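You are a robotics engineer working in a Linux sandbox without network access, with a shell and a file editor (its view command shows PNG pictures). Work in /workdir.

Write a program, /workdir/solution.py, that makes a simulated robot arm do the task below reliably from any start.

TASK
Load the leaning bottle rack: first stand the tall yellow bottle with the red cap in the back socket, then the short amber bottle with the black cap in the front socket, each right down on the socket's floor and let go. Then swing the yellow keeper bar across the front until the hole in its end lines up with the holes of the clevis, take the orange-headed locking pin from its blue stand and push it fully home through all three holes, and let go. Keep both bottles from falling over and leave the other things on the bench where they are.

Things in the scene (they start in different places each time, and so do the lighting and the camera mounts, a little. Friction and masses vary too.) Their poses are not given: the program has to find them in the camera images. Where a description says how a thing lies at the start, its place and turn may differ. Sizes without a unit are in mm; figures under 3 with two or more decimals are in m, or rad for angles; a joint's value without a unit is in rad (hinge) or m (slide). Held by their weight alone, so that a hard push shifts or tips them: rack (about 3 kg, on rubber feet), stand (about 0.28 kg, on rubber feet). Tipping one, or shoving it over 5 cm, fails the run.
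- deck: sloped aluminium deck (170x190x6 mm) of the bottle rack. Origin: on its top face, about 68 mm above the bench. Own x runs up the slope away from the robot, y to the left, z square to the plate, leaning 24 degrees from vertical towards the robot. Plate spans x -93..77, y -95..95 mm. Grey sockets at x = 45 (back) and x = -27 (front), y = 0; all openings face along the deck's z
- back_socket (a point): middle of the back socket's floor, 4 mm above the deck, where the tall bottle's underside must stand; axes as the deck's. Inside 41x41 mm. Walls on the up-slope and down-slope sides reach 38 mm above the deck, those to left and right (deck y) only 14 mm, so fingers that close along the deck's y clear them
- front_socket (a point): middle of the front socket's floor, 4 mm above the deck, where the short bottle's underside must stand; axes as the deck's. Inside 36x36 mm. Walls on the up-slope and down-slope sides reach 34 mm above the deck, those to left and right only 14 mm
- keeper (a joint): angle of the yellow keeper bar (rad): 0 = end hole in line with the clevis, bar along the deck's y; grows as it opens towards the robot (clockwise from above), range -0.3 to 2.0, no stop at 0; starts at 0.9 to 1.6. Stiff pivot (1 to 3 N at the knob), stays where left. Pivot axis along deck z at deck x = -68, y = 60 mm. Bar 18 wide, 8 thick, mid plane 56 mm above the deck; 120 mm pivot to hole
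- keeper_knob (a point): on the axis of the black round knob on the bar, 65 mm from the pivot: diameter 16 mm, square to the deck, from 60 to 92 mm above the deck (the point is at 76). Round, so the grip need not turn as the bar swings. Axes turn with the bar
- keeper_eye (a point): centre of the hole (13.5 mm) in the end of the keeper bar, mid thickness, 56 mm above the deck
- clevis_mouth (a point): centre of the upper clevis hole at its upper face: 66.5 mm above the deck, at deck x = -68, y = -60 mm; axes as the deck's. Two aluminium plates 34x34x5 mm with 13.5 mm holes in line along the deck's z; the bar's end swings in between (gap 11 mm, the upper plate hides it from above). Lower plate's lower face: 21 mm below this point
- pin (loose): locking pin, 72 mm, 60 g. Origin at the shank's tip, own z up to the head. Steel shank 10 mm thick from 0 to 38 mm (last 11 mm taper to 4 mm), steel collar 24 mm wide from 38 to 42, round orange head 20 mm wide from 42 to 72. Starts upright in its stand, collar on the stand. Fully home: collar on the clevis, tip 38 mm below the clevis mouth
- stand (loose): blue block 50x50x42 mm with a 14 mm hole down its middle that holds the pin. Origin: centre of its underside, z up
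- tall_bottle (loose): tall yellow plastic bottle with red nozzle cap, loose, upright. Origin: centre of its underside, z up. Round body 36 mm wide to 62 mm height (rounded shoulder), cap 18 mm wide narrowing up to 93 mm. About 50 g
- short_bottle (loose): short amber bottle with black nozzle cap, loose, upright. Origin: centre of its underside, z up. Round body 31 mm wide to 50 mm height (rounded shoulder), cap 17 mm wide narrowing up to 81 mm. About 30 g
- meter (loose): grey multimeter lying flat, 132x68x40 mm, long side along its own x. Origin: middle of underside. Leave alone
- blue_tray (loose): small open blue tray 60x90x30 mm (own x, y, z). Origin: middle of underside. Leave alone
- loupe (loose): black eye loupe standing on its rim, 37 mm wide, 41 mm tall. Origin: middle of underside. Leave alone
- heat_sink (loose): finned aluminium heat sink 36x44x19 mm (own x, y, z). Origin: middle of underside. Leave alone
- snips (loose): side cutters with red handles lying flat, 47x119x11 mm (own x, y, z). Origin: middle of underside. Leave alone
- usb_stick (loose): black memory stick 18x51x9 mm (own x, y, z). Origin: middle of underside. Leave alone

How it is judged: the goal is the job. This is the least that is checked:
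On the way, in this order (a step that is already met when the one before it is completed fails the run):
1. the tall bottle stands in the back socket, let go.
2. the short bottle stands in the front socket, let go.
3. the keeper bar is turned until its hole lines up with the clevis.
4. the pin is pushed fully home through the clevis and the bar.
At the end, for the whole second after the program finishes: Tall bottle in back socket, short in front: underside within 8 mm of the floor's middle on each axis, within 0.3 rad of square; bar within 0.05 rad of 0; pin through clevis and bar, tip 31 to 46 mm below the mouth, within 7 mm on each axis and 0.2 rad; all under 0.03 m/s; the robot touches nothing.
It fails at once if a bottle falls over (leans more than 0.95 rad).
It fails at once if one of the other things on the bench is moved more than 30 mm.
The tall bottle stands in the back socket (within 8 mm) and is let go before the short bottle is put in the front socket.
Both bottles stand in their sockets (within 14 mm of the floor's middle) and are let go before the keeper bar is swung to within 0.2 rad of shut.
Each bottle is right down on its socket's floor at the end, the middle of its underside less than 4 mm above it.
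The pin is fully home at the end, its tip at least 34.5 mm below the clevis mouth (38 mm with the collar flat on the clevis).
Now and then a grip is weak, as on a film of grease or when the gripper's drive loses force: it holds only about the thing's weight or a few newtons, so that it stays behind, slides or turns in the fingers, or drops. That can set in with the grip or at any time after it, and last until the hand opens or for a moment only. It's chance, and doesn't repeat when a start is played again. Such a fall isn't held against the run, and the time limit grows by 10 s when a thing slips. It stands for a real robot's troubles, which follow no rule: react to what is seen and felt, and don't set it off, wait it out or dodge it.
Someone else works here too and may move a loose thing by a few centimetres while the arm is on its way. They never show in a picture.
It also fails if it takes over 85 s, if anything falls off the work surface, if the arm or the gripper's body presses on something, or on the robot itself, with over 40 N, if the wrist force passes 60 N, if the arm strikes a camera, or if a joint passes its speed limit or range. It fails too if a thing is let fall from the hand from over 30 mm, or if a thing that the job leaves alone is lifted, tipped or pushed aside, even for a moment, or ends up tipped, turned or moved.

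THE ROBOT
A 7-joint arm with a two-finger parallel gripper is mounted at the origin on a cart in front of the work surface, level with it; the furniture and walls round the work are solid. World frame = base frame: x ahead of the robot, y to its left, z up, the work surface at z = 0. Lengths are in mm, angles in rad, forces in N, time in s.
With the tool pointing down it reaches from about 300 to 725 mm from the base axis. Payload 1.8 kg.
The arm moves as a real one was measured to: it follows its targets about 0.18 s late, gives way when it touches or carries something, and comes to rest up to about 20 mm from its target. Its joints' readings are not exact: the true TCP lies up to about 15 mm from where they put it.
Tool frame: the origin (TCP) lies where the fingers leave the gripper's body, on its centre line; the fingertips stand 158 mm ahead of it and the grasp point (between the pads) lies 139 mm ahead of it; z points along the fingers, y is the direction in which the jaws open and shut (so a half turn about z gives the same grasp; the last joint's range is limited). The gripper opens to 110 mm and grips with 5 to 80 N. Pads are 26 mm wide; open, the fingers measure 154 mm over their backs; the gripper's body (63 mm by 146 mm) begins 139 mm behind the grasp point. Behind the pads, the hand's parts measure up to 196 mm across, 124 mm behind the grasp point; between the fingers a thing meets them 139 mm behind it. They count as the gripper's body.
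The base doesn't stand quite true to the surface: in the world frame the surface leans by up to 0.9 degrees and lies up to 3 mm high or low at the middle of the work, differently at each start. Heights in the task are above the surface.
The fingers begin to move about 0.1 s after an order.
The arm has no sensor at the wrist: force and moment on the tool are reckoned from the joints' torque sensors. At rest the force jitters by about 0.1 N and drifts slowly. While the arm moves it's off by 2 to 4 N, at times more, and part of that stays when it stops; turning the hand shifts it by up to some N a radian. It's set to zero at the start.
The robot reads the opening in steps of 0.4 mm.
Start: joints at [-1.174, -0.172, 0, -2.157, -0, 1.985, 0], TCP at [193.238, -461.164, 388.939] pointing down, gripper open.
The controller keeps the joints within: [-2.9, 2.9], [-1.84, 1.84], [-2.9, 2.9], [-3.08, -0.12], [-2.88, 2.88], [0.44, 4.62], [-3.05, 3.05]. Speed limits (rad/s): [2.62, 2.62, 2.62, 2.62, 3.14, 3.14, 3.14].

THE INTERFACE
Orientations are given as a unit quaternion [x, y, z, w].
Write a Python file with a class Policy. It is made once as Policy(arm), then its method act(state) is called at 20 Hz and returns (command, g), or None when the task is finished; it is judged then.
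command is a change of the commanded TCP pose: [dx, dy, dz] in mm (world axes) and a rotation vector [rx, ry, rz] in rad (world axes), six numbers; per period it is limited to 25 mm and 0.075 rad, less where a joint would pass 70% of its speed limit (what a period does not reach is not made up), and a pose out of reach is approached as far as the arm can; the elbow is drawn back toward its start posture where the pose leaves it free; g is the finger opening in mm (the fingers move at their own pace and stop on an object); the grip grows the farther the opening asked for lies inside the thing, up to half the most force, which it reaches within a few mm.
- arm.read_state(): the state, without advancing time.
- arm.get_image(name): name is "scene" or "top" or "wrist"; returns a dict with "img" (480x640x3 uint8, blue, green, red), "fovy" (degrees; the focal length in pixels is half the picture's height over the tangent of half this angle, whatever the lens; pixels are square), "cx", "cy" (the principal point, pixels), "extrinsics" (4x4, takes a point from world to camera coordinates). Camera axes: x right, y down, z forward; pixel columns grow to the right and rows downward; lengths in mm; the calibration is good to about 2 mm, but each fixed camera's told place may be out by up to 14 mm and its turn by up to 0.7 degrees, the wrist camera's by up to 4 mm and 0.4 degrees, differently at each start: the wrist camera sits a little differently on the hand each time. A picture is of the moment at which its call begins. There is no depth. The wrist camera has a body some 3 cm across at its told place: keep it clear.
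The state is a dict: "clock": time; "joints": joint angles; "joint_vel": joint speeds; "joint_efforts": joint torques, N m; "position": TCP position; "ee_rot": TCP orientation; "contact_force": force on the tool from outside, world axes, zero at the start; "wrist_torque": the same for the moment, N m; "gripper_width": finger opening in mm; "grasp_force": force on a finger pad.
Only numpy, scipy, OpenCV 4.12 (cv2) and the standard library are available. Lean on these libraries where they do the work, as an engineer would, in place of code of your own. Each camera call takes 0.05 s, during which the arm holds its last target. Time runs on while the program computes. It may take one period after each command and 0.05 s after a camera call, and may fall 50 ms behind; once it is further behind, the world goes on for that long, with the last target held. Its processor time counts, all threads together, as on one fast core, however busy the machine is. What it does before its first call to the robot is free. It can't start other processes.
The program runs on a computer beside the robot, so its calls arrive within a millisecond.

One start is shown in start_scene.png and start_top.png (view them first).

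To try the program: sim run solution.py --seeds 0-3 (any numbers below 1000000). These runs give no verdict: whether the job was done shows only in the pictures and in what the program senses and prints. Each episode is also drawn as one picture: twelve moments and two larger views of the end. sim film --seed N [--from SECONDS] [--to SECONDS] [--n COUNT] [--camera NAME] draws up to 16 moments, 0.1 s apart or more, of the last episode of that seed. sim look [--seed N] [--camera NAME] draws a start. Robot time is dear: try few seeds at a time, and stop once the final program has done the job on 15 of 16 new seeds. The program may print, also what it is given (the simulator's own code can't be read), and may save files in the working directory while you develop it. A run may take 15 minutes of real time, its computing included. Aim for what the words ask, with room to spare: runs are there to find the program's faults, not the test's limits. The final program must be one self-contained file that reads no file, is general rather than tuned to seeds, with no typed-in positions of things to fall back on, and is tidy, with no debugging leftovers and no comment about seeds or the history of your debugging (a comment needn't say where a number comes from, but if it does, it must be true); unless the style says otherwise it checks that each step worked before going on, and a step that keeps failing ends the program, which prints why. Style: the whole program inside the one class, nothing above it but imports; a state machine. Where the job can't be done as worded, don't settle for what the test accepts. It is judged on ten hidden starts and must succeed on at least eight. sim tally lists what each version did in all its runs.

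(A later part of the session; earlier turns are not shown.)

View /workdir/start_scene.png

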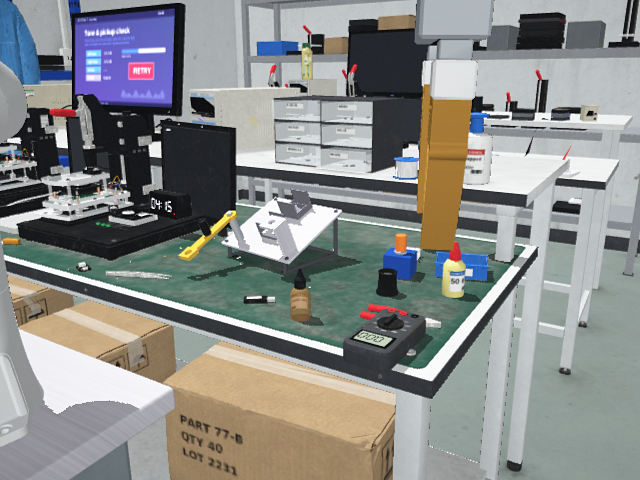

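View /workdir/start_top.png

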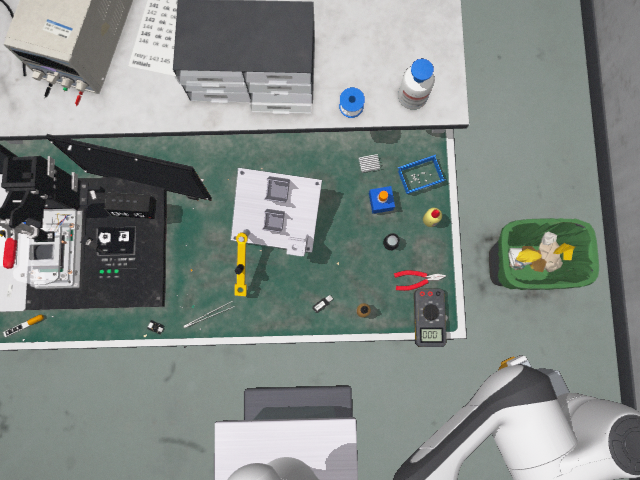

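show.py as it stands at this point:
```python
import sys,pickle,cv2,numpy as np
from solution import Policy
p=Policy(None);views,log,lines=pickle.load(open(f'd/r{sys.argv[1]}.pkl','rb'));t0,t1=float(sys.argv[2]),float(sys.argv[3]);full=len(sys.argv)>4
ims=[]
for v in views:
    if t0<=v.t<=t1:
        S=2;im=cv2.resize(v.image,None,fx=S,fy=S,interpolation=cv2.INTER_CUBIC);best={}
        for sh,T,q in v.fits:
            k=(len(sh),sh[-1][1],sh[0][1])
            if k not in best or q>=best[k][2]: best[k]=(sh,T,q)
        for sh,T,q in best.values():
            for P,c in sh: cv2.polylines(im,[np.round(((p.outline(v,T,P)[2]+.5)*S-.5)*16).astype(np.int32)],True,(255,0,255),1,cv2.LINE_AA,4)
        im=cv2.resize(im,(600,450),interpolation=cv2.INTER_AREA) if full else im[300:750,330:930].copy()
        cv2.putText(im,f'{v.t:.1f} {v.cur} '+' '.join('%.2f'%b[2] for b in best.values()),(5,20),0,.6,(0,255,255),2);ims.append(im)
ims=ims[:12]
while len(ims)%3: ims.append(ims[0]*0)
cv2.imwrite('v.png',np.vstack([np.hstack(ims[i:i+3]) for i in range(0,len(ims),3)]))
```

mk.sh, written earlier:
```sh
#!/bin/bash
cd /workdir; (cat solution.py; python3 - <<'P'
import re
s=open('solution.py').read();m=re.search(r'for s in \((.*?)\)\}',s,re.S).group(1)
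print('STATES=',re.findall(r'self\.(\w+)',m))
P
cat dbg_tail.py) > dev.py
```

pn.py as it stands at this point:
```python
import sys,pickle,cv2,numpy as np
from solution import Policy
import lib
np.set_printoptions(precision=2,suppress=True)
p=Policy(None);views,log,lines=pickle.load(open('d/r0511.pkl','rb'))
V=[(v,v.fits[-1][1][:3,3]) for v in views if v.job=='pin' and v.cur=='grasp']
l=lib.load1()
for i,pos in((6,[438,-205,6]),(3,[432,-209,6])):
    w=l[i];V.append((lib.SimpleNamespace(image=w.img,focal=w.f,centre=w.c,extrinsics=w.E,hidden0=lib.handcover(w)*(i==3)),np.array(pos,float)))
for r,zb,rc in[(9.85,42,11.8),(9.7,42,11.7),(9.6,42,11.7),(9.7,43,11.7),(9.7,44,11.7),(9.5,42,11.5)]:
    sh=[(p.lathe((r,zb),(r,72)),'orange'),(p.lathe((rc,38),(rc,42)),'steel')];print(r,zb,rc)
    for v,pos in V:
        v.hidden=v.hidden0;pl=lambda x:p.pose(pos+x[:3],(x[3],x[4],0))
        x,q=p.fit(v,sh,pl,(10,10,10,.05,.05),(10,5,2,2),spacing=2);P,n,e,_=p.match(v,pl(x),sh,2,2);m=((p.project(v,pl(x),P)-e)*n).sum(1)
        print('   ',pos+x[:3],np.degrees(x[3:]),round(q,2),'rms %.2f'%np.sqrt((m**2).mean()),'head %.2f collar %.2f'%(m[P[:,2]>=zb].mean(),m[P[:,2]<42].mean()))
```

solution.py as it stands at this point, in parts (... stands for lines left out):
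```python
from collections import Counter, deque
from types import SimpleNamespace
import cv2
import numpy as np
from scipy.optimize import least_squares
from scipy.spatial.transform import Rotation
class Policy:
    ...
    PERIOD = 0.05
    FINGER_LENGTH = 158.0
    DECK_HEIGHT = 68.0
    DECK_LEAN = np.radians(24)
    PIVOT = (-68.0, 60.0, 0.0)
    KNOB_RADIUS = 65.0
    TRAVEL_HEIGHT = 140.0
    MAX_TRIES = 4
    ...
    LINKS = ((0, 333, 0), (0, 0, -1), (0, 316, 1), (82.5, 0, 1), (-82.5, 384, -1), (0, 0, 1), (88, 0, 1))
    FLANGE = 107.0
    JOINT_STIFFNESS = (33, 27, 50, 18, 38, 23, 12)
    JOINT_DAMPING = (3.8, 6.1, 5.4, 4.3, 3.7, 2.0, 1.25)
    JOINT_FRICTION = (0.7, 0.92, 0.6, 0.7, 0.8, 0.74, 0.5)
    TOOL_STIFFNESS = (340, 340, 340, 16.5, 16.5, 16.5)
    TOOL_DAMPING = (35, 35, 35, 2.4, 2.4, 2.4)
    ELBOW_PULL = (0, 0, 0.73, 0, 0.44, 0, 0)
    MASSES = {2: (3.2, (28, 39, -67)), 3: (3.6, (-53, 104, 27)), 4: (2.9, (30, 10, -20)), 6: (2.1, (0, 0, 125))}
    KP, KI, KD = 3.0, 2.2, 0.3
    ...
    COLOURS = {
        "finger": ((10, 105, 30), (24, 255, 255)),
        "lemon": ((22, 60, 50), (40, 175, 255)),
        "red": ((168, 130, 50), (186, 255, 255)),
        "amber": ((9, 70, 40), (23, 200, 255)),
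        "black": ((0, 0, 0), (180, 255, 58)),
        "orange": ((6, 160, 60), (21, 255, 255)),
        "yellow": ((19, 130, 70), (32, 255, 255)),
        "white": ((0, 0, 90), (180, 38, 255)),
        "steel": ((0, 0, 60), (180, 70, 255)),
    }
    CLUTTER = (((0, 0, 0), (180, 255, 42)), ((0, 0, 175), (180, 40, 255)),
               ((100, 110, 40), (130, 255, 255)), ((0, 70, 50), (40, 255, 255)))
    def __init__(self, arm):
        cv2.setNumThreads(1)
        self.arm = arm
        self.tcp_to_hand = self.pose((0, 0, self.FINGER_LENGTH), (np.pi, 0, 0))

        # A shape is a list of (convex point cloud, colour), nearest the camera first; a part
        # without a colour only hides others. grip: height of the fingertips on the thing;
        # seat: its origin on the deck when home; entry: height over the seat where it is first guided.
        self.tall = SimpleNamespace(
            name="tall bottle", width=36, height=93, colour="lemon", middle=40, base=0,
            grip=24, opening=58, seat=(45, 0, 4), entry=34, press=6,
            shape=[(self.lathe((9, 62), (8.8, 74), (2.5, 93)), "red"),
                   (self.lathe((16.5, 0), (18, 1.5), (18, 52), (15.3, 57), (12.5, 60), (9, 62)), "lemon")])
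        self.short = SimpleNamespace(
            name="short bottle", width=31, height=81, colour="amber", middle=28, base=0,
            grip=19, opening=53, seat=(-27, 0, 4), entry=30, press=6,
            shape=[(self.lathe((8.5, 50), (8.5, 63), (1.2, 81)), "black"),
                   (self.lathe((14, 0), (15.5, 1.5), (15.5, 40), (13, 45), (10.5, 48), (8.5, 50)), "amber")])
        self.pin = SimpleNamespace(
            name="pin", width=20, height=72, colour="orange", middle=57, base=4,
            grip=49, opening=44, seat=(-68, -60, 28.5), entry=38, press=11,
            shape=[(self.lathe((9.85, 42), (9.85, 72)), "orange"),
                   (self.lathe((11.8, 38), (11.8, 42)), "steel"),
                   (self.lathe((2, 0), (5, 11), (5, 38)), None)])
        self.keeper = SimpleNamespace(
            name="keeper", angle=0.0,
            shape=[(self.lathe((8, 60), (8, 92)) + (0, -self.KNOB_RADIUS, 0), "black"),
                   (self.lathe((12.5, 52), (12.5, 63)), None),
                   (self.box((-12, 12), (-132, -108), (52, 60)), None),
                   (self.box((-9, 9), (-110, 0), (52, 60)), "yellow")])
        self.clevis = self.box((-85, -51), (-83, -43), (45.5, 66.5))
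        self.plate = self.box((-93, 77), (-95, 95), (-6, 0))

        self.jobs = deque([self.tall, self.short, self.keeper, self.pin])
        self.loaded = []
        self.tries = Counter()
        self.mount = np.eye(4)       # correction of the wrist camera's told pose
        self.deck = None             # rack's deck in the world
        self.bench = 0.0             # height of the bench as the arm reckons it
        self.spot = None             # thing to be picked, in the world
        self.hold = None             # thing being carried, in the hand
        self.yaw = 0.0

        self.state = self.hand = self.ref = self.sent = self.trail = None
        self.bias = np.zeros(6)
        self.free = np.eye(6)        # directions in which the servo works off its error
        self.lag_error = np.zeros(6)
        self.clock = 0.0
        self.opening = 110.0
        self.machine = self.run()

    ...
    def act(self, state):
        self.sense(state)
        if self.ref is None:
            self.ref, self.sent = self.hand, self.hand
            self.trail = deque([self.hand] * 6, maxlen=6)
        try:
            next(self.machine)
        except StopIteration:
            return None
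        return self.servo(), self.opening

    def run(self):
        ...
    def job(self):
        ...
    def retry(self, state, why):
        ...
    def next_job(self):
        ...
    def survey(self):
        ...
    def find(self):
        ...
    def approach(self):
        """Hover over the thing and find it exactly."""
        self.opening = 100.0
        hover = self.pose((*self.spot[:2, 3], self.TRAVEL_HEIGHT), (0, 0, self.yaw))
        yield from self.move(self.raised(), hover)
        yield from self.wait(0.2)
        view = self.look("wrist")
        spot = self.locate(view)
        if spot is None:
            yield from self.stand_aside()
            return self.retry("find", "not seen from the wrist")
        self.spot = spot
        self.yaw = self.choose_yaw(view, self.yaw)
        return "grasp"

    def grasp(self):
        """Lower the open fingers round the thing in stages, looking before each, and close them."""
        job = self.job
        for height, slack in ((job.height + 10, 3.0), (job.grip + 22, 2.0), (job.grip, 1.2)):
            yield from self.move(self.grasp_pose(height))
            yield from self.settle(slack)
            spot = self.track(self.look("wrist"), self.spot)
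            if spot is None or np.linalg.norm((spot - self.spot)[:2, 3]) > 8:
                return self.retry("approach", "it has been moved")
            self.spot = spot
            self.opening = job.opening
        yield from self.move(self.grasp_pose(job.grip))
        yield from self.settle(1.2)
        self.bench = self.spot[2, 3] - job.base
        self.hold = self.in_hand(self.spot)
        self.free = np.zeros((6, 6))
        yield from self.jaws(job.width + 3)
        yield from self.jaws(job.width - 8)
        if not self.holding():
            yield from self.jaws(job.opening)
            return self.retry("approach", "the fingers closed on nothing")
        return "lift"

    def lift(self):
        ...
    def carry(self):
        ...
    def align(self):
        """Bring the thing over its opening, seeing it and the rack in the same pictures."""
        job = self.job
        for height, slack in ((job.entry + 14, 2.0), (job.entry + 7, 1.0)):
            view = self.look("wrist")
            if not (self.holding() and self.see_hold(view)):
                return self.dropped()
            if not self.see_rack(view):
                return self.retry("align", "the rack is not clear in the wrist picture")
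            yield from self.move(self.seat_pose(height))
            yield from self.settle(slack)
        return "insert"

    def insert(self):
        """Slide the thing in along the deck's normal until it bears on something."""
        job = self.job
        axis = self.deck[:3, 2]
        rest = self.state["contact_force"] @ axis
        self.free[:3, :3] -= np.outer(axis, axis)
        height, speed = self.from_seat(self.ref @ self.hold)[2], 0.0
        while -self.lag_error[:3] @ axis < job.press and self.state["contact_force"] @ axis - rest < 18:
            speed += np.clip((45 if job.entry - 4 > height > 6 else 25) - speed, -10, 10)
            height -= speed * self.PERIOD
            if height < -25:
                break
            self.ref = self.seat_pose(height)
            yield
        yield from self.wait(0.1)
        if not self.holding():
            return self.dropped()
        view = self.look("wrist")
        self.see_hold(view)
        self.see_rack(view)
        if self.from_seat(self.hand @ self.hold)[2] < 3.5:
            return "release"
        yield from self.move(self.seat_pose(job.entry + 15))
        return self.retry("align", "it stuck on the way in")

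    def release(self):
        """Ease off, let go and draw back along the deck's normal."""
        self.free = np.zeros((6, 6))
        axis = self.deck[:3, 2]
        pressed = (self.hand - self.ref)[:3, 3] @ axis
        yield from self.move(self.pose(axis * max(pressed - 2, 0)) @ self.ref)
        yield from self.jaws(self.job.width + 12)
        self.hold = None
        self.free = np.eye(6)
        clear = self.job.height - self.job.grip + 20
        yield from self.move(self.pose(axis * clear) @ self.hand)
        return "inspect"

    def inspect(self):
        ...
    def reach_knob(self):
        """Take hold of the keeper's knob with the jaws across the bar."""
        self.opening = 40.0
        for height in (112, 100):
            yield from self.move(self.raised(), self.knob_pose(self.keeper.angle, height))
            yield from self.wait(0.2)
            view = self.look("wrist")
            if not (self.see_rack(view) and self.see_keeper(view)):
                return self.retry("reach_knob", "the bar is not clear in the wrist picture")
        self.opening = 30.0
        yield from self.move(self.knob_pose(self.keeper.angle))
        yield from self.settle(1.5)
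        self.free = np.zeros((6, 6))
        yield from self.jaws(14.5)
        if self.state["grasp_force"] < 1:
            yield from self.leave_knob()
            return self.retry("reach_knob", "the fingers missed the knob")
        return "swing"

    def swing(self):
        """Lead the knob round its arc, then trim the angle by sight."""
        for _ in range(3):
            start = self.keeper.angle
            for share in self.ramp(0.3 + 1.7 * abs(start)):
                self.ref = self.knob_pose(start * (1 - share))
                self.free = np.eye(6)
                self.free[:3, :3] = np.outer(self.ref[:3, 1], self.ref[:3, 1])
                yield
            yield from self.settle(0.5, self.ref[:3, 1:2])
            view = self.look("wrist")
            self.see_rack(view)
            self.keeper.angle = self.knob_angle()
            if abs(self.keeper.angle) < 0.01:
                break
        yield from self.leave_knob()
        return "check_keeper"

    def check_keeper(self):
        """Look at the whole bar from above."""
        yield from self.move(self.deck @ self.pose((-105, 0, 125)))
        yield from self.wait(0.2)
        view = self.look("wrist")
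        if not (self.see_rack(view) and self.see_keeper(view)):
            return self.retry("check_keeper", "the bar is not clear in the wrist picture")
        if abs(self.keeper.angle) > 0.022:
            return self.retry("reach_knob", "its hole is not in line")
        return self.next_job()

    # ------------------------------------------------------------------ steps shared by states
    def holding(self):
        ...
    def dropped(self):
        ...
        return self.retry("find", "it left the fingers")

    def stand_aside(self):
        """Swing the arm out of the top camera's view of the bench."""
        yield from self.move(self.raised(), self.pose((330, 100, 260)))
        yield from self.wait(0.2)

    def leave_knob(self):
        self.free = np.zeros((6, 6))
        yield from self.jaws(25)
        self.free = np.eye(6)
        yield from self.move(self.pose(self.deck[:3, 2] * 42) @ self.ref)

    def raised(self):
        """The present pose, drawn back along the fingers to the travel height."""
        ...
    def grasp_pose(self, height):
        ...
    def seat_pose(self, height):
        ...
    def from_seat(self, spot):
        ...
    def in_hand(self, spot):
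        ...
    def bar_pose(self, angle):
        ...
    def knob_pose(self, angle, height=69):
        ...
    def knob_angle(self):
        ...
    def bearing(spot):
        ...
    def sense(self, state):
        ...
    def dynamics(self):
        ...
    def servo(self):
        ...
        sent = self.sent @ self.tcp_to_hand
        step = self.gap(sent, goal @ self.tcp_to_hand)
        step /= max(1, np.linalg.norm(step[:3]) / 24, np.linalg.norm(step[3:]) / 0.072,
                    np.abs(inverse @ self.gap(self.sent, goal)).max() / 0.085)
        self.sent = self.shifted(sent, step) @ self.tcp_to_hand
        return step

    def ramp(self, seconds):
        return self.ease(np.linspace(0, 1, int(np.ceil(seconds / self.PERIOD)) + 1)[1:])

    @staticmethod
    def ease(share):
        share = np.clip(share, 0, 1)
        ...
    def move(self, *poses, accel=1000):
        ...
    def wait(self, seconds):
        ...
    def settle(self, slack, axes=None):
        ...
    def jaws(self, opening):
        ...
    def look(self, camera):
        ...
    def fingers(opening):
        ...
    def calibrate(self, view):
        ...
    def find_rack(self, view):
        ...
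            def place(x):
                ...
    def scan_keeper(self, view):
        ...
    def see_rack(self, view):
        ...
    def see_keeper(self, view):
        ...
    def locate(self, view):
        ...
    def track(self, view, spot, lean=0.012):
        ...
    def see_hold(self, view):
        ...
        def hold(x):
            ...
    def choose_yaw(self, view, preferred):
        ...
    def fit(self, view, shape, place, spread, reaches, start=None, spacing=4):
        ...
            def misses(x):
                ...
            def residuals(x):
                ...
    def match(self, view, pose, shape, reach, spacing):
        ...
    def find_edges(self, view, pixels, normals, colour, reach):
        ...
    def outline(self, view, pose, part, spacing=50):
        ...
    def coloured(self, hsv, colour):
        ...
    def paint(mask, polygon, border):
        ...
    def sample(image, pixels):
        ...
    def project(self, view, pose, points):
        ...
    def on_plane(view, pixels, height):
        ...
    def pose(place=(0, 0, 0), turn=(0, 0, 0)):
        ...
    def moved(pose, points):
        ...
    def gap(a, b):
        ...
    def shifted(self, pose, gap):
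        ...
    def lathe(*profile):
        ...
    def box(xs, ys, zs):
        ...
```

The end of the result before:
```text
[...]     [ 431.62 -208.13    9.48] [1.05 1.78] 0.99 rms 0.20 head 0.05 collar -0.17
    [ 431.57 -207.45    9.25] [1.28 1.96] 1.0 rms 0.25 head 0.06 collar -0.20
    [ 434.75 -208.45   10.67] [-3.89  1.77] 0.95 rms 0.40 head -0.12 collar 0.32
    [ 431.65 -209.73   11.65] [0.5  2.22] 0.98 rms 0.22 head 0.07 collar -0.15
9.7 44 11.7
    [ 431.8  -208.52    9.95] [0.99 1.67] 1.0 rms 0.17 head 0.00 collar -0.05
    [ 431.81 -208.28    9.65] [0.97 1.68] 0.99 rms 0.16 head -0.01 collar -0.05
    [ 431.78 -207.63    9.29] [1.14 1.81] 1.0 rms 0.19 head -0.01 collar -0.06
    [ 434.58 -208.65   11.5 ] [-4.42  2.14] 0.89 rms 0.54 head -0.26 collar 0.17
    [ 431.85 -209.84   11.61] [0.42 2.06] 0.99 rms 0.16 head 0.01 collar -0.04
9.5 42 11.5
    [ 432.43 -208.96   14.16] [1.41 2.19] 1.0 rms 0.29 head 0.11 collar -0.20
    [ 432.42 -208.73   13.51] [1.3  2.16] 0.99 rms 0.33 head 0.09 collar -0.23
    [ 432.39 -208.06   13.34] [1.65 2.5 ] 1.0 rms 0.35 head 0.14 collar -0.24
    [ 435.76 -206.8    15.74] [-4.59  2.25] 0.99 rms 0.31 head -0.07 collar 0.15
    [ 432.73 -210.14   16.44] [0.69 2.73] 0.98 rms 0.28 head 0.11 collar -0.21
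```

```bash
cd /workdir; python3 - <<'E'
s=open('pn.py').read()
s=s.replace("for r,zb,rc in[(9.85,42,11.8),(9.7,42,11.7),(9.6,42,11.7),(9.7,43,11.7),(9.7,44,11.7),(9.5,42,11.5)]:","for r,zb,rc,zt,zc in[(9.8,42,11.8,69,38),(9.8,42,12.1,69,38),(9.8,42,12.1,70,38),(9.8,42,12.1,70.5,39),(9.8,43,12,70,38),(9.9,42,12.2,70,39)]:").replace("(r,72)","(r,zt)").replace("(rc,38)","(rc,zc)").replace("print(r,zb,rc)","print(r,zb,rc,zt,zc)")
open('pn.py','w').write(s)
E
python3 pn.py
```

```text
9.8 42 11.8 69 38
    [ 432.64 -209.06    9.34] [-0.2  -0.01] 1.0 rms 0.24 head 0.07 collar -0.17
    [ 432.72 -208.92    8.82] [-0.37 -0.18] 0.98 rms 0.24 head 0.08 collar -0.16
    [ 432.89 -208.4     9.16] [-0.23 -0.11] 0.97 rms 0.28 head 0.09 collar -0.21
    [ 435.96 -206.86   10.41] [-1.26 -0.12] 0.98 rms 0.35 head -0.11 collar 0.17
    [ 432.74 -210.18   11.15] [-0.29  0.26] 0.99 rms 0.25 head 0.08 collar -0.19
9.8 42 12.1 69 38
    [ 432.05 -208.65    8.26] [-0.07  0.18] 0.97 rms 0.24 head -0.01 collar 0.02
    [ 432.19 -208.53    8.6 ] [-0.07  0.23] 0.96 rms 0.24 head 0.02 collar 0.00
    [ 432.32 -207.98    8.33] [-0.06  0.11] 0.96 rms 0.31 head 0.04 collar -0.02
    [ 435.29 -208.02    9.  ] [-1.62  0.04] 0.91 rms 0.43 head -0.19 collar 0.21
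    [ 432.06 -209.95   10.25] [-0.19  0.56] 0.96 rms 0.20 head -0.01 collar -0.01
9.8 42 12.1 70 38
    [ 431.45 -208.19    7.57] [0.39 0.78] 0.97 rms 0.23 head 0.00 collar -0.01
    [ 431.53 -208.08    7.68] [0.34 0.81] 0.97 rms 0.22 head 0.02 collar -0.04
    [ 431.61 -207.47    7.73] [0.48 0.86] 0.97 rms 0.30 head 0.05 collar -0.05
    [ 434.69 -208.93    8.21] [-2.47  0.62] 0.95 rms 0.40 head -0.15 collar 0.31
    [ 431.37 -209.7     9.47] [0.05 1.21] 0.96 rms 0.19 head 0.00 collar -0.04
9.8 42 12.1 70.5 39
    [ 431.47 -208.25    7.14] [0.36 0.78] 0.97 rms 0.27 head 0.05 collar -0.14
    [ 431.57 -208.07    7.21] [0.35 0.78] 0.97 rms 0.27 head 0.07 collar -0.15
    [ 431.67 -207.48    7.36] [0.49 0.84] 0.97 rms 0.34 head 0.10 collar -0.21
    [ 434.7  -208.8     7.34] [-2.16  0.49] 0.96 rms 0.28 head -0.07 collar 0.13
    [ 431.4  -209.67    9.01] [0.08 1.18] 0.97 rms 0.26 head 0.06 collar -0.15
9.8 43 12 70 38
    [ 431.88 -208.53    7.99] [0.2  0.54] 0.98 rms 0.19 head -0.04 collar 0.04
    [ 431.95 -208.36    8.14] [0.2  0.61] 0.99 rms 0.19 head -0.05 collar 0.02
    [ 432.07 -207.81    8.05] [0.27 0.59] 0.98 rms 0.23 head -0.05 collar 0.02
    [ 434.67 -208.72    8.89] [-2.61  0.84] 0.88 rms 0.54 head -0.27 collar 0.17
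    [ 431.86 -209.87    9.69] [-0.07  0.87] 0.97 rms 0.17 head -0.03 collar 0.01
9.9 42 12.2 70 39
    [ 431.3  -208.12    5.31] [0.   0.31] 0.97 rms 0.28 head 0.06 collar -0.13
    [ 431.41 -207.96    5.38] [-0.02  0.27] 0.97 rms 0.27 head 0.07 collar -0.15
    [ 431.56 -207.4     5.77] [0.1  0.29] 0.97 rms 0.34 head 0.10 collar -0.22
    [ 434.43 -209.33    4.9 ] [-1.36 -0.09] 0.95 rms 0.29 head -0.07 collar 0.12
    [ 431.15 -209.6     7.01] [-0.15  0.64] 0.97 rms 0.25 head 0.05 collar -0.14
```

```bash
cd /workdir; python3 - <<'E'
s=open('solution.py').read()
def rep(a,b):
    global s
    assert a in s,a
    s=s.replace(a,b)
rep('self.lathe((9.85, 42), (9.85, 72))','self.lathe((9.9, 42), (9.9, 69.5), (8.5, 72))')
rep('self.lathe((11.8, 38), (11.8, 42))','self.lathe((12.1, 38.5), (12.1, 42))')
rep('spot = self.track(self.look("wrist"), self.spot)','spot = self.track(self.look("wrist"), self.pose(self.spot[:3, 3]))')
a=s.index('        self.free = np.zeros((6, 6))\n        axis = self.deck[:3, 2]\n        pressed');b=s.index('        yield from self.jaws(self.job.width + 12)')
s=s[:a]+'''        axis = self.deck[:3, 2]
        self.rest(self.pose(axis * max((self.hand - self.ref)[:3, 3] @ axis - 2, 0)) @ self.ref)
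        yield from self.wait(0.05)
'''+s[b:]
rep('''    def ramp(self''','''    def rest(self, pose):
        """Put the reference at a pose at once and let the arm lie still on its friction."""
        self.ref = pose
        self.trail = deque([pose] * 5, maxlen=5)
        self.free = np.zeros((6, 6))

    def ramp(self''')
rep('''            self.ref, self.sent = self.hand, self.hand
            self.trail = deque([self.hand] * 6, maxlen=6)
''','''            self.sent = self.hand
            self.rest(self.hand)
''')
a=s.index('    def swing(self):');b=s.index('        view = self.look("wrist")\n        if not (self.see_rack(view) and self.see_keeper(view)):\n            return self.retry("check_keeper"')
s=s[:a]+'''    def swing(self):
        """Lead the knob round its arc to nearly shut, look again, and creep the last bit."""
        start = self.keeper.angle
        side = np.sign(start)
        angle = side * min(abs(start), 0.04)
        for share in self.ramp(0.3 + 1.5 * abs(start - angle)):
            self.lead_knob(start + (angle - start) * share)
            yield
        yield from self.wait(0.15)
        self.keeper.angle, before = angle, self.knob_angle()
        self.see_rack(self.look("wrist"))
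        angle += self.knob_angle() - before
        while side * self.knob_angle() > 0.012 and side * angle > -0.2:
            angle -= side * 0.1 * self.PERIOD
            self.lead_knob(angle)
            yield
        self.keeper.angle = 0.0
        yield from self.leave_knob()
        return "check_keeper"

    def check_keeper(self):
        """Look at the bar, now let go, from above."""
        self.opening = 50.0
        yield from self.wait(0.3)
'''+s[b:]
rep('''    def leave_knob(self):
        self.free = np.zeros((6, 6))
''','''    def lead_knob(self, angle):
        """Follow the bar's arc, steering only along it so as not to load the pivot."""
        self.ref = self.knob_pose(angle)
        self.free[:3, :3] = np.outer(self.ref[:3, 1], self.ref[:3, 1])

    def leave_knob(self):
        self.rest(self.ref)
''')
rep('''        yield from self.jaws(25)
        self.free = np.eye(6)
        yield from self.move(self.pose(self.deck[:3, 2] * 42) @ self.ref)''','''        yield from self.jaws(28)
        self.bias -= self.gap(self.ref, self.hand)
        self.rest(self.hand)
        self.free = np.eye(6)
        yield from self.move(self.pose(self.deck[:3, 2] * 42) @ self.ref)''')
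rep("        for height in (112, 100):\n            yield from self.move(self.raised(), self.knob_pose(self.keeper.angle, height))\n            yield from self.wait(0.2)\n            view = self.look(\"wrist\")\n            if not (self.see_rack(view) and self.see_keeper(view)):\n                return self.retry(\"reach_knob\", \"the bar is not clear in the wrist picture\")\n",
"""        yield from self.move(self.knob_pose(self.keeper.angle, 112))
        yield from self.wait(0.2)
        view = self.look("wrist")
        if not (self.see_rack(view) and self.see_keeper(view)):
            return self.retry("reach_knob", "the bar is not clear in the wrist picture")
""")
rep("        self.bias -= self.gap(self.ref, self.hand)\n        self.rest(self.hand)\n","")
open('solution.py','w').write(s)
E
./mk.sh; sim run dev.py --seeds 1-4
```

```text
seed 1: ran (50.2 s)
  peaks (forces smoothed over 0.04 s; joint_speed as a share of its limit): {'wrist_N': 9.61, 'joint_speed': 0.51}
  printed:
    tag 7827
    37.0 s, pin: not seen from the wrist; trying again.
    41.0 s, pin: not seen from the wrist; trying again.
    44.9 s, pin: not seen from the wrist; trying again.
    Giving up on the pin: not seen from the wrist, 4 times.
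    Stopped with the job unfinished.
seed 2: ran (44.9 s)
  peaks (forces smoothed over 0.04 s; joint_speed as a share of its limit): {'wrist_N': 13.74, 'joint_speed': 0.55}; upsets: ['tall_bottle was moved 19 mm at 1.9 s']
  printed:
    tag 1244
    Rack loaded and locked.
seed 3: ran (44.4 s)
  peaks (forces smoothed over 0.04 s; joint_speed as a share of its limit): {'wrist_N': 10.7, 'joint_speed': 0.56}; upsets: ['tall_bottle was moved 25 mm at 1.3 s']
  printed:
    tag 0236
    Rack loaded and locked.
seed 4: ran (33.82 s, 0.07 s of it while the program computed)
  peaks (forces smoothed over 0.04 s; joint_speed as a share of its limit): {'wrist_N': 16.9, 'joint_speed': 0.34}
  printed:
    tag 3673
    23.5 s, short bottle: it stuck on the way in; trying again.
    25.9 s, short bottle: it stuck on the way in; trying again.
    29.5 s, short bottle: it stuck on the way in; trying again.
    Giving up on the short bottle: it stuck on the way in, 4 times.
    Stopped with the job unfinished.
seed 1 drawn, picture: /workdir/pics/film_15_1.png
seed 2 drawn, picture: /workdir/pics/film_15_2.png
seed 3 drawn, picture: /workdir/pics/film_15_3.png
seed 4 drawn, picture: /workdir/pics/film_15_4.png
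4 run
```

```bash
cd /workdir; tail -n 22 d/r7827.txt; cat d/r3673.txt d/r1244.txt; python3 show.py 7827 32 42 f; cp v.png v2.png; python3 show.py 3673 16 27
```

View /workdir/v2.png

View /workdir/v.png

```text
32.00   rack True [610.5  27.2  69.2] q0.96 
32.00   keeper True 0.002 q0.77
32.00 > pin find
32.10   locate (array([ 402. , -193.5,    4. ]), array([0., 0., 1.])) [0.0, 0.0, 1.0, 0.38]
32.10 > pin approach
35.10   locate None []
37.05 RETRY not seen from the wrist
37.05 > pin find
37.10   locate (array([ 402. , -193.5,    4. ]), array([0., 0., 1.])) [1.0, 0.43]
37.10 > pin approach
39.05   locate None []
41.00 RETRY not seen from the wrist
41.00 > pin find
41.05   locate (array([ 402. , -193.5,    4. ]), array([0., 0., 1.])) [1.0, 0.36]
41.05 > pin approach
43.00   locate None []
44.95 RETRY not seen from the wrist
44.95 > pin find
45.00   locate (array([ 402. , -193.5,    4. ]), array([0., 0., 1.])) [1.0, 0.38]
45.00 > pin approach
46.95   locate None []
48.90 RETRY not seen from the wrist
0.00 > tall bottle survey
0.10 > tall bottle find
0.20   locate (array([ 561.7, -299. ,   -0.1]), array([0., 0., 1.])) [0.65]
0.20 > tall bottle approach
2.60   locate (array([ 574.7, -316.9,    1.9]), array([0., 0., 1.])) [0.0, 0.87]
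2.60 > tall bottle grasp
3.25   track (array([ 574.4, -317.4,    2.2]), array([   1. ,   -1.2, -101.1]), '') q0.96
4.00   track (array([ 574.8, -315.9,    3.2]), array([  0.9,   0.2, -43.7]), '') q1.00
4.50   track (array([ 575. , -315.5,    3.6]), array([  1.1,  -0.5, -23.4]), '') q1.00
5.40 > tall bottle lift
5.90   hold True [  0.8  -0.1 -23.2] pitch-0.8 q1.00 1 w32.9 f40.0
5.90 > tall bottle carry
8.55 > tall bottle align
8.55   hold True [  0.7  -0.2 -22.8] pitch-0.6 q0.97 1 w32.9 f40.0
8.55   rack True [647.5  34.9  70.8] q0.99 [-17.4  10.1 101.2]
9.35   hold True [  0.5  -0.1 -23.6] pitch-0.9 q0.91 1 w32.9 f40.0
9.35   rack True [646.9  35.6  70.3] q0.99 [-1.4  0.2 45.2]
9.75 > tall bottle insert
11.50   hold True [  0.2  -0.2 -23.2] pitch-0.5 q0.66 1 w32.9 f40.0
11.50   rack True [646.1  36.4  70.1] q1.00 [ 1.1 -0.8  0.4]
11.50 > tall bottle release
12.65 > tall bottle inspect
12.80   rack True [647.3  34.9  70.6] q0.99 
12.80   track (array([685. ,  36.5,  89.2]), array([  -3.2,   -3.6, -117.3]), array([-3. , -1.1, -2.7])) q0.69
12.80 > short bottle find
12.90   locate (array([ 555.9, -180.3,   -0. ]), array([0., 0., 1.])) [0.0, 0.91, 0.0]
12.90 > short bottle approach
14.55   locate (array([ 569.5, -195.3,   -0.7]), array([0., 0., 1.])) [0.09, 0.78, 0.42]
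14.55 > short bottle grasp
15.30   track (array([ 569.3, -195.2,   -0.9]), array([  1. ,   1.5, -89.7]), '') q0.91
16.00   track (array([ 569.8, -194.1,    1.7]), array([  1.6,   1. , -37.5]), '') q0.88
16.50   track (array([ 569.9, -193.7,    2.1]), array([  1. ,  -0.5, -18.6]), '') q0.89
17.40 > short bottle lift
17.90   hold True [  0.4   0.4 -18.9] pitch-1.0 q0.83 1 w27.6 f40.0
17.90 > short bottle carry
20.15 > short bottle align
20.15   hold True [ -1.4   0.1 -15.2] pitch2.4 q0.64 1 w27.6 f40.0
20.15   rack True [647.7  36.5  71.2] q1.00 [-3.3 -0.9 99.5]
20.95   hold True [ -1.5   0.1 -14.1] pitch3.1 q0.63 1 w27.6 f40.0
20.95   rack True [647.2  38.5  71.2] q1.00 [-1.7 -2.  42.5]
21.35 > short bottle insert
22.85   hold True [-3.1 -0.3 -6.5] pitch8.4 q0.67 13 w27.6 f40.0
22.85   rack True [646.9  39.2  70.8] q0.99 [-1.4 -1.1 11.9]
23.57 RETRY it stuck on the way in
23.57 > short bottle align
23.57   hold True [-3.4 -0.2 -8.4] pitch7.4 q0.61 1 w27.6 f40.0
23.57   rack True [647.4  39.8  71.4] q1.00 [-0.4 -2.  42.5]
23.92   hold True [-3.5 -0.2 -9.1] pitch7.2 q0.61 1 w27.6 f40.0
23.92   rack True [647.3  39.8  71.4] q1.00 [ 0.7 -1.  43.4]
24.27 > short bottle insert
25.37   hold True [ -2.9  -0.1 -10.2] pitch7.3 q0.62 1 w27.6 f40.0
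25.37   rack True [647.2  40.1  71.2] q1.00 [-0.2 -0.1  8.3]
25.92 RETRY it stuck on the way in
25.92 > short bottle align
25.92   hold True [ -2.4  -0.1 -11.1] pitch5.7 q0.62 1 w27.6 f40.0
25.92   rack True [647.3  39.6  71.2] q1.00 [ 1.5 -3.5 39.2]
26.77   hold True [ -3.   -0.  -10.8] pitch6.4 q0.62 1 w27.6 f40.0
26.77   rack True [647.3  39.2  71.2] q1.00 [ 1.4  0.9 44.9]
27.57 > short bottle insert
28.97   hold True [-3.7 -0.1 -9.4] pitch8.6 q0.69 1 w27.6 f40.0
28.97   rack True [647.2  39.9  71.1] q0.99 [-0.8 -2.3  8.7]
29.57 RETRY it stuck on the way in
29.57 > short bottle align
29.57   hold True [-3.6 -0.2 -9.7] pitch7.7 q0.62 1 w27.6 f40.0
29.57   rack True [647.4  39.9  71.3] q1.00 [ 0.5 -1.8 41.6]
30.37   hold True [ -3.3  -0.1 -10.3] pitch7.2 q0.60 1 w27.6 f40.0
30.37   rack True [647.3  39.9  71.5] q1.00 [ 0.4  1.5 43.4]
30.77 > short bottle insert
31.92   hold True [-3.7 -0.  -9.8] pitch8.8 q0.69 1 w27.6 f40.0
31.92   rack True [647.1  40.2  71.2] q1.00 [-0.5 -0.5  8.3]
32.52 RETRY it stuck on the way in
0.00 > tall bottle survey
0.10 > tall bottle find
0.20   locate (array([ 492.3, -132.3,   -0.1]), array([0., 0., 1.])) [0.75]
0.20 > tall bottle approach
2.85   locate (array([ 500.1, -155.2,    0.6]), array([0., 0., 1.])) [0.95, 0.0]
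2.85 > tall bottle grasp
3.55   track (array([ 499.8, -154.2,   -2.7]), array([   0.1,    0.9, -104.1]), '') q0.95
4.30   track (array([ 499.9, -152.6,   -2.5]), array([  1.2,   1. , -43.8]), '') q1.00
4.85   track (array([ 500.1, -152.2,   -1.5]), array([  1.4,  -0. , -22.3]), '') q0.99
5.75 > tall bottle lift
6.25   hold True [ -0.1   0.3 -24.6] pitch-1.0 q0.99 1 w32.9 f40.0
6.25 > tall bottle carry
8.55 > tall bottle align
8.55   hold True [ -0.4   0.3 -25.1] pitch-1.0 q0.95 1 w32.9 f40.0
8.55   rack True [637.2  33.6  70. ] q0.93 [ 4.7 12.4 89.9]
9.25   hold True [ -0.2   0.3 -24.7] pitch-1.0 q0.97 1 w32.9 f40.0
9.25   rack True [636.5  34.9  70.2] q0.97 [-1.1 -0.8 46.9]
9.65 > tall bottle insert
11.40   hold True [ -0.9   0.5 -24.6] pitch-0.4 q0.72 1 w32.9 f40.0
11.40   rack True [635.7  35.5  69.6] q0.99 [ 1.2 -0.1  0.1]
11.40 > tall bottle release
12.55 > tall bottle inspect
12.70   rack True [637.3  33.9  69.8] q0.95 
12.70   track (array([673.8,  28.9,  90.1]), array([  -3.8,   -0.1, -117.4]), array([-3.1, -0.3, -1.4])) q0.86
12.70 > short bottle find
12.80   locate (array([ 580.8, -296.5,   -0. ]), array([0., 0., 1.])) [0.9, 0.0, 0.36]
12.80 > short bottle approach
14.90   locate (array([ 565.8, -312.7,   -7.5]), array([0., 0., 1.])) [0.15, 0.87]
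14.90 > short bottle grasp
15.65   track (array([ 567.2, -310.9,   -5.8]), array([  4. ,   0.5, -88.5]), '') q0.70
16.35   track (array([ 568.1, -309.8,   -3.7]), array([  2.3,  -0.3, -37.8]), '') q0.75
16.85   track (array([ 568.4, -309.3,   -3.1]), array([  1.1,  -0.7, -18.3]), '') q0.81
17.75 > short bottle lift
18.25   hold True [  0.3   0.4 -18.3] pitch-0.6 q0.87 1 w28.0 f40.0
18.25 > short bottle carry
20.85 > short bottle align
20.85   hold True [  0.1   0.2 -18.8] pitch-0.7 q0.87 1 w28.0 f40.0
20.85   rack True [637.6  36.   71.2] q1.00 [-2.4 -2.7 94.2]
21.70   hold True [ -0.1   0.5 -18.7] pitch-0.5 q0.76 1 w28.0 f40.0
21.70   rack True [637.1  36.7  70.5] q0.99 [-0.7 -0.4 42.7]
22.10 > short bottle insert
23.85   hold True [ -0.5   0.5 -18.9] pitch-0.2 q0.68 1 w28.0 f40.0
23.85   rack True [636.3  37.5  69.8] q0.98 [ 0.9 -0.8 -1.3]
23.85 > short bottle release
25.00 > short bottle inspect
25.15   rack True [637.4  36.3  70.5] q0.97 
25.15   track (array([608.4,  38.8,  58. ]), array([  -6.1,    0.6, -105.5]), array([-4.6, -1.1, -3.3])) q0.80
25.15 > keeper reach_knob
26.40   rack True [637.3  38.7  71.3] q0.97 
26.40   keeper True 0.914 q0.74
27.60 > keeper swing
29.40   rack True [637.2  37.4  71.1] q0.97 
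30.80 > keeper check_keeper
31.10   rack True [637.7  36.6  71.5] q0.96 
31.10   keeper True -0.001 q0.81
31.10 > pin find
31.20   locate (array([ 641.5, -227.2,    4. ]), array([0., 0., 1.])) [1.0, 0.38, 0.44, 0.35]
31.20 > pin approach
34.00   locate (array([ 628.7, -242. ,    1.8]), array([0., 0., 1.])) [0.92]
34.00 > pin grasp
34.75   track (array([ 628.4, -239.8,   -0.2]), array([  0.1,   2.8, -83.2]), '') q0.77
35.20   track (array([ 628.3, -239.6,   -1.4]), array([  0.4,   0.3, -71.8]), '') q0.97
35.75   track (array([ 628.4, -239.2,    0.2]), array([  1.1,   0.3, -46.6]), '') q0.99
36.70 > pin lift
37.20   hold True [  0.    0.6 -47.9] pitch-0.8 q0.81 1 w17.0 f41.8
37.20 > pin carry
39.55 > pin align
39.55   hold True [ -0.    0.7 -46.5] pitch-0.2 q0.64 13 w17.0 f41.8
39.55   rack True [637.4  35.5  70.8] q1.00 [-1.   0.5 73.2]
40.15   hold True [ -0.4   0.6 -46.6] pitch-0.0 q0.62 1 w17.0 f41.8
40.15   rack True [637.2  36.3  70.7] q1.00 [-1.6  0.5 50. ]
40.80 > pin insert
42.40   hold True [ -0.8   0.6 -46.5] pitch0.4 q0.59 13 w17.0 f42.3
42.40   rack True [637.2  37.5  70.1] q1.00 [-1.  -0.3 -0.3]
42.40 > pin release
43.40 > pin inspect
43.55   rack True [637.1  36.7  70.4] q1.00 
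43.55   track (array([554.2, -13.4,  64.7]), array([ -7.4,   1.6, -94.1]), array([-3.6,  0.1, -1.8])) q0.66
```

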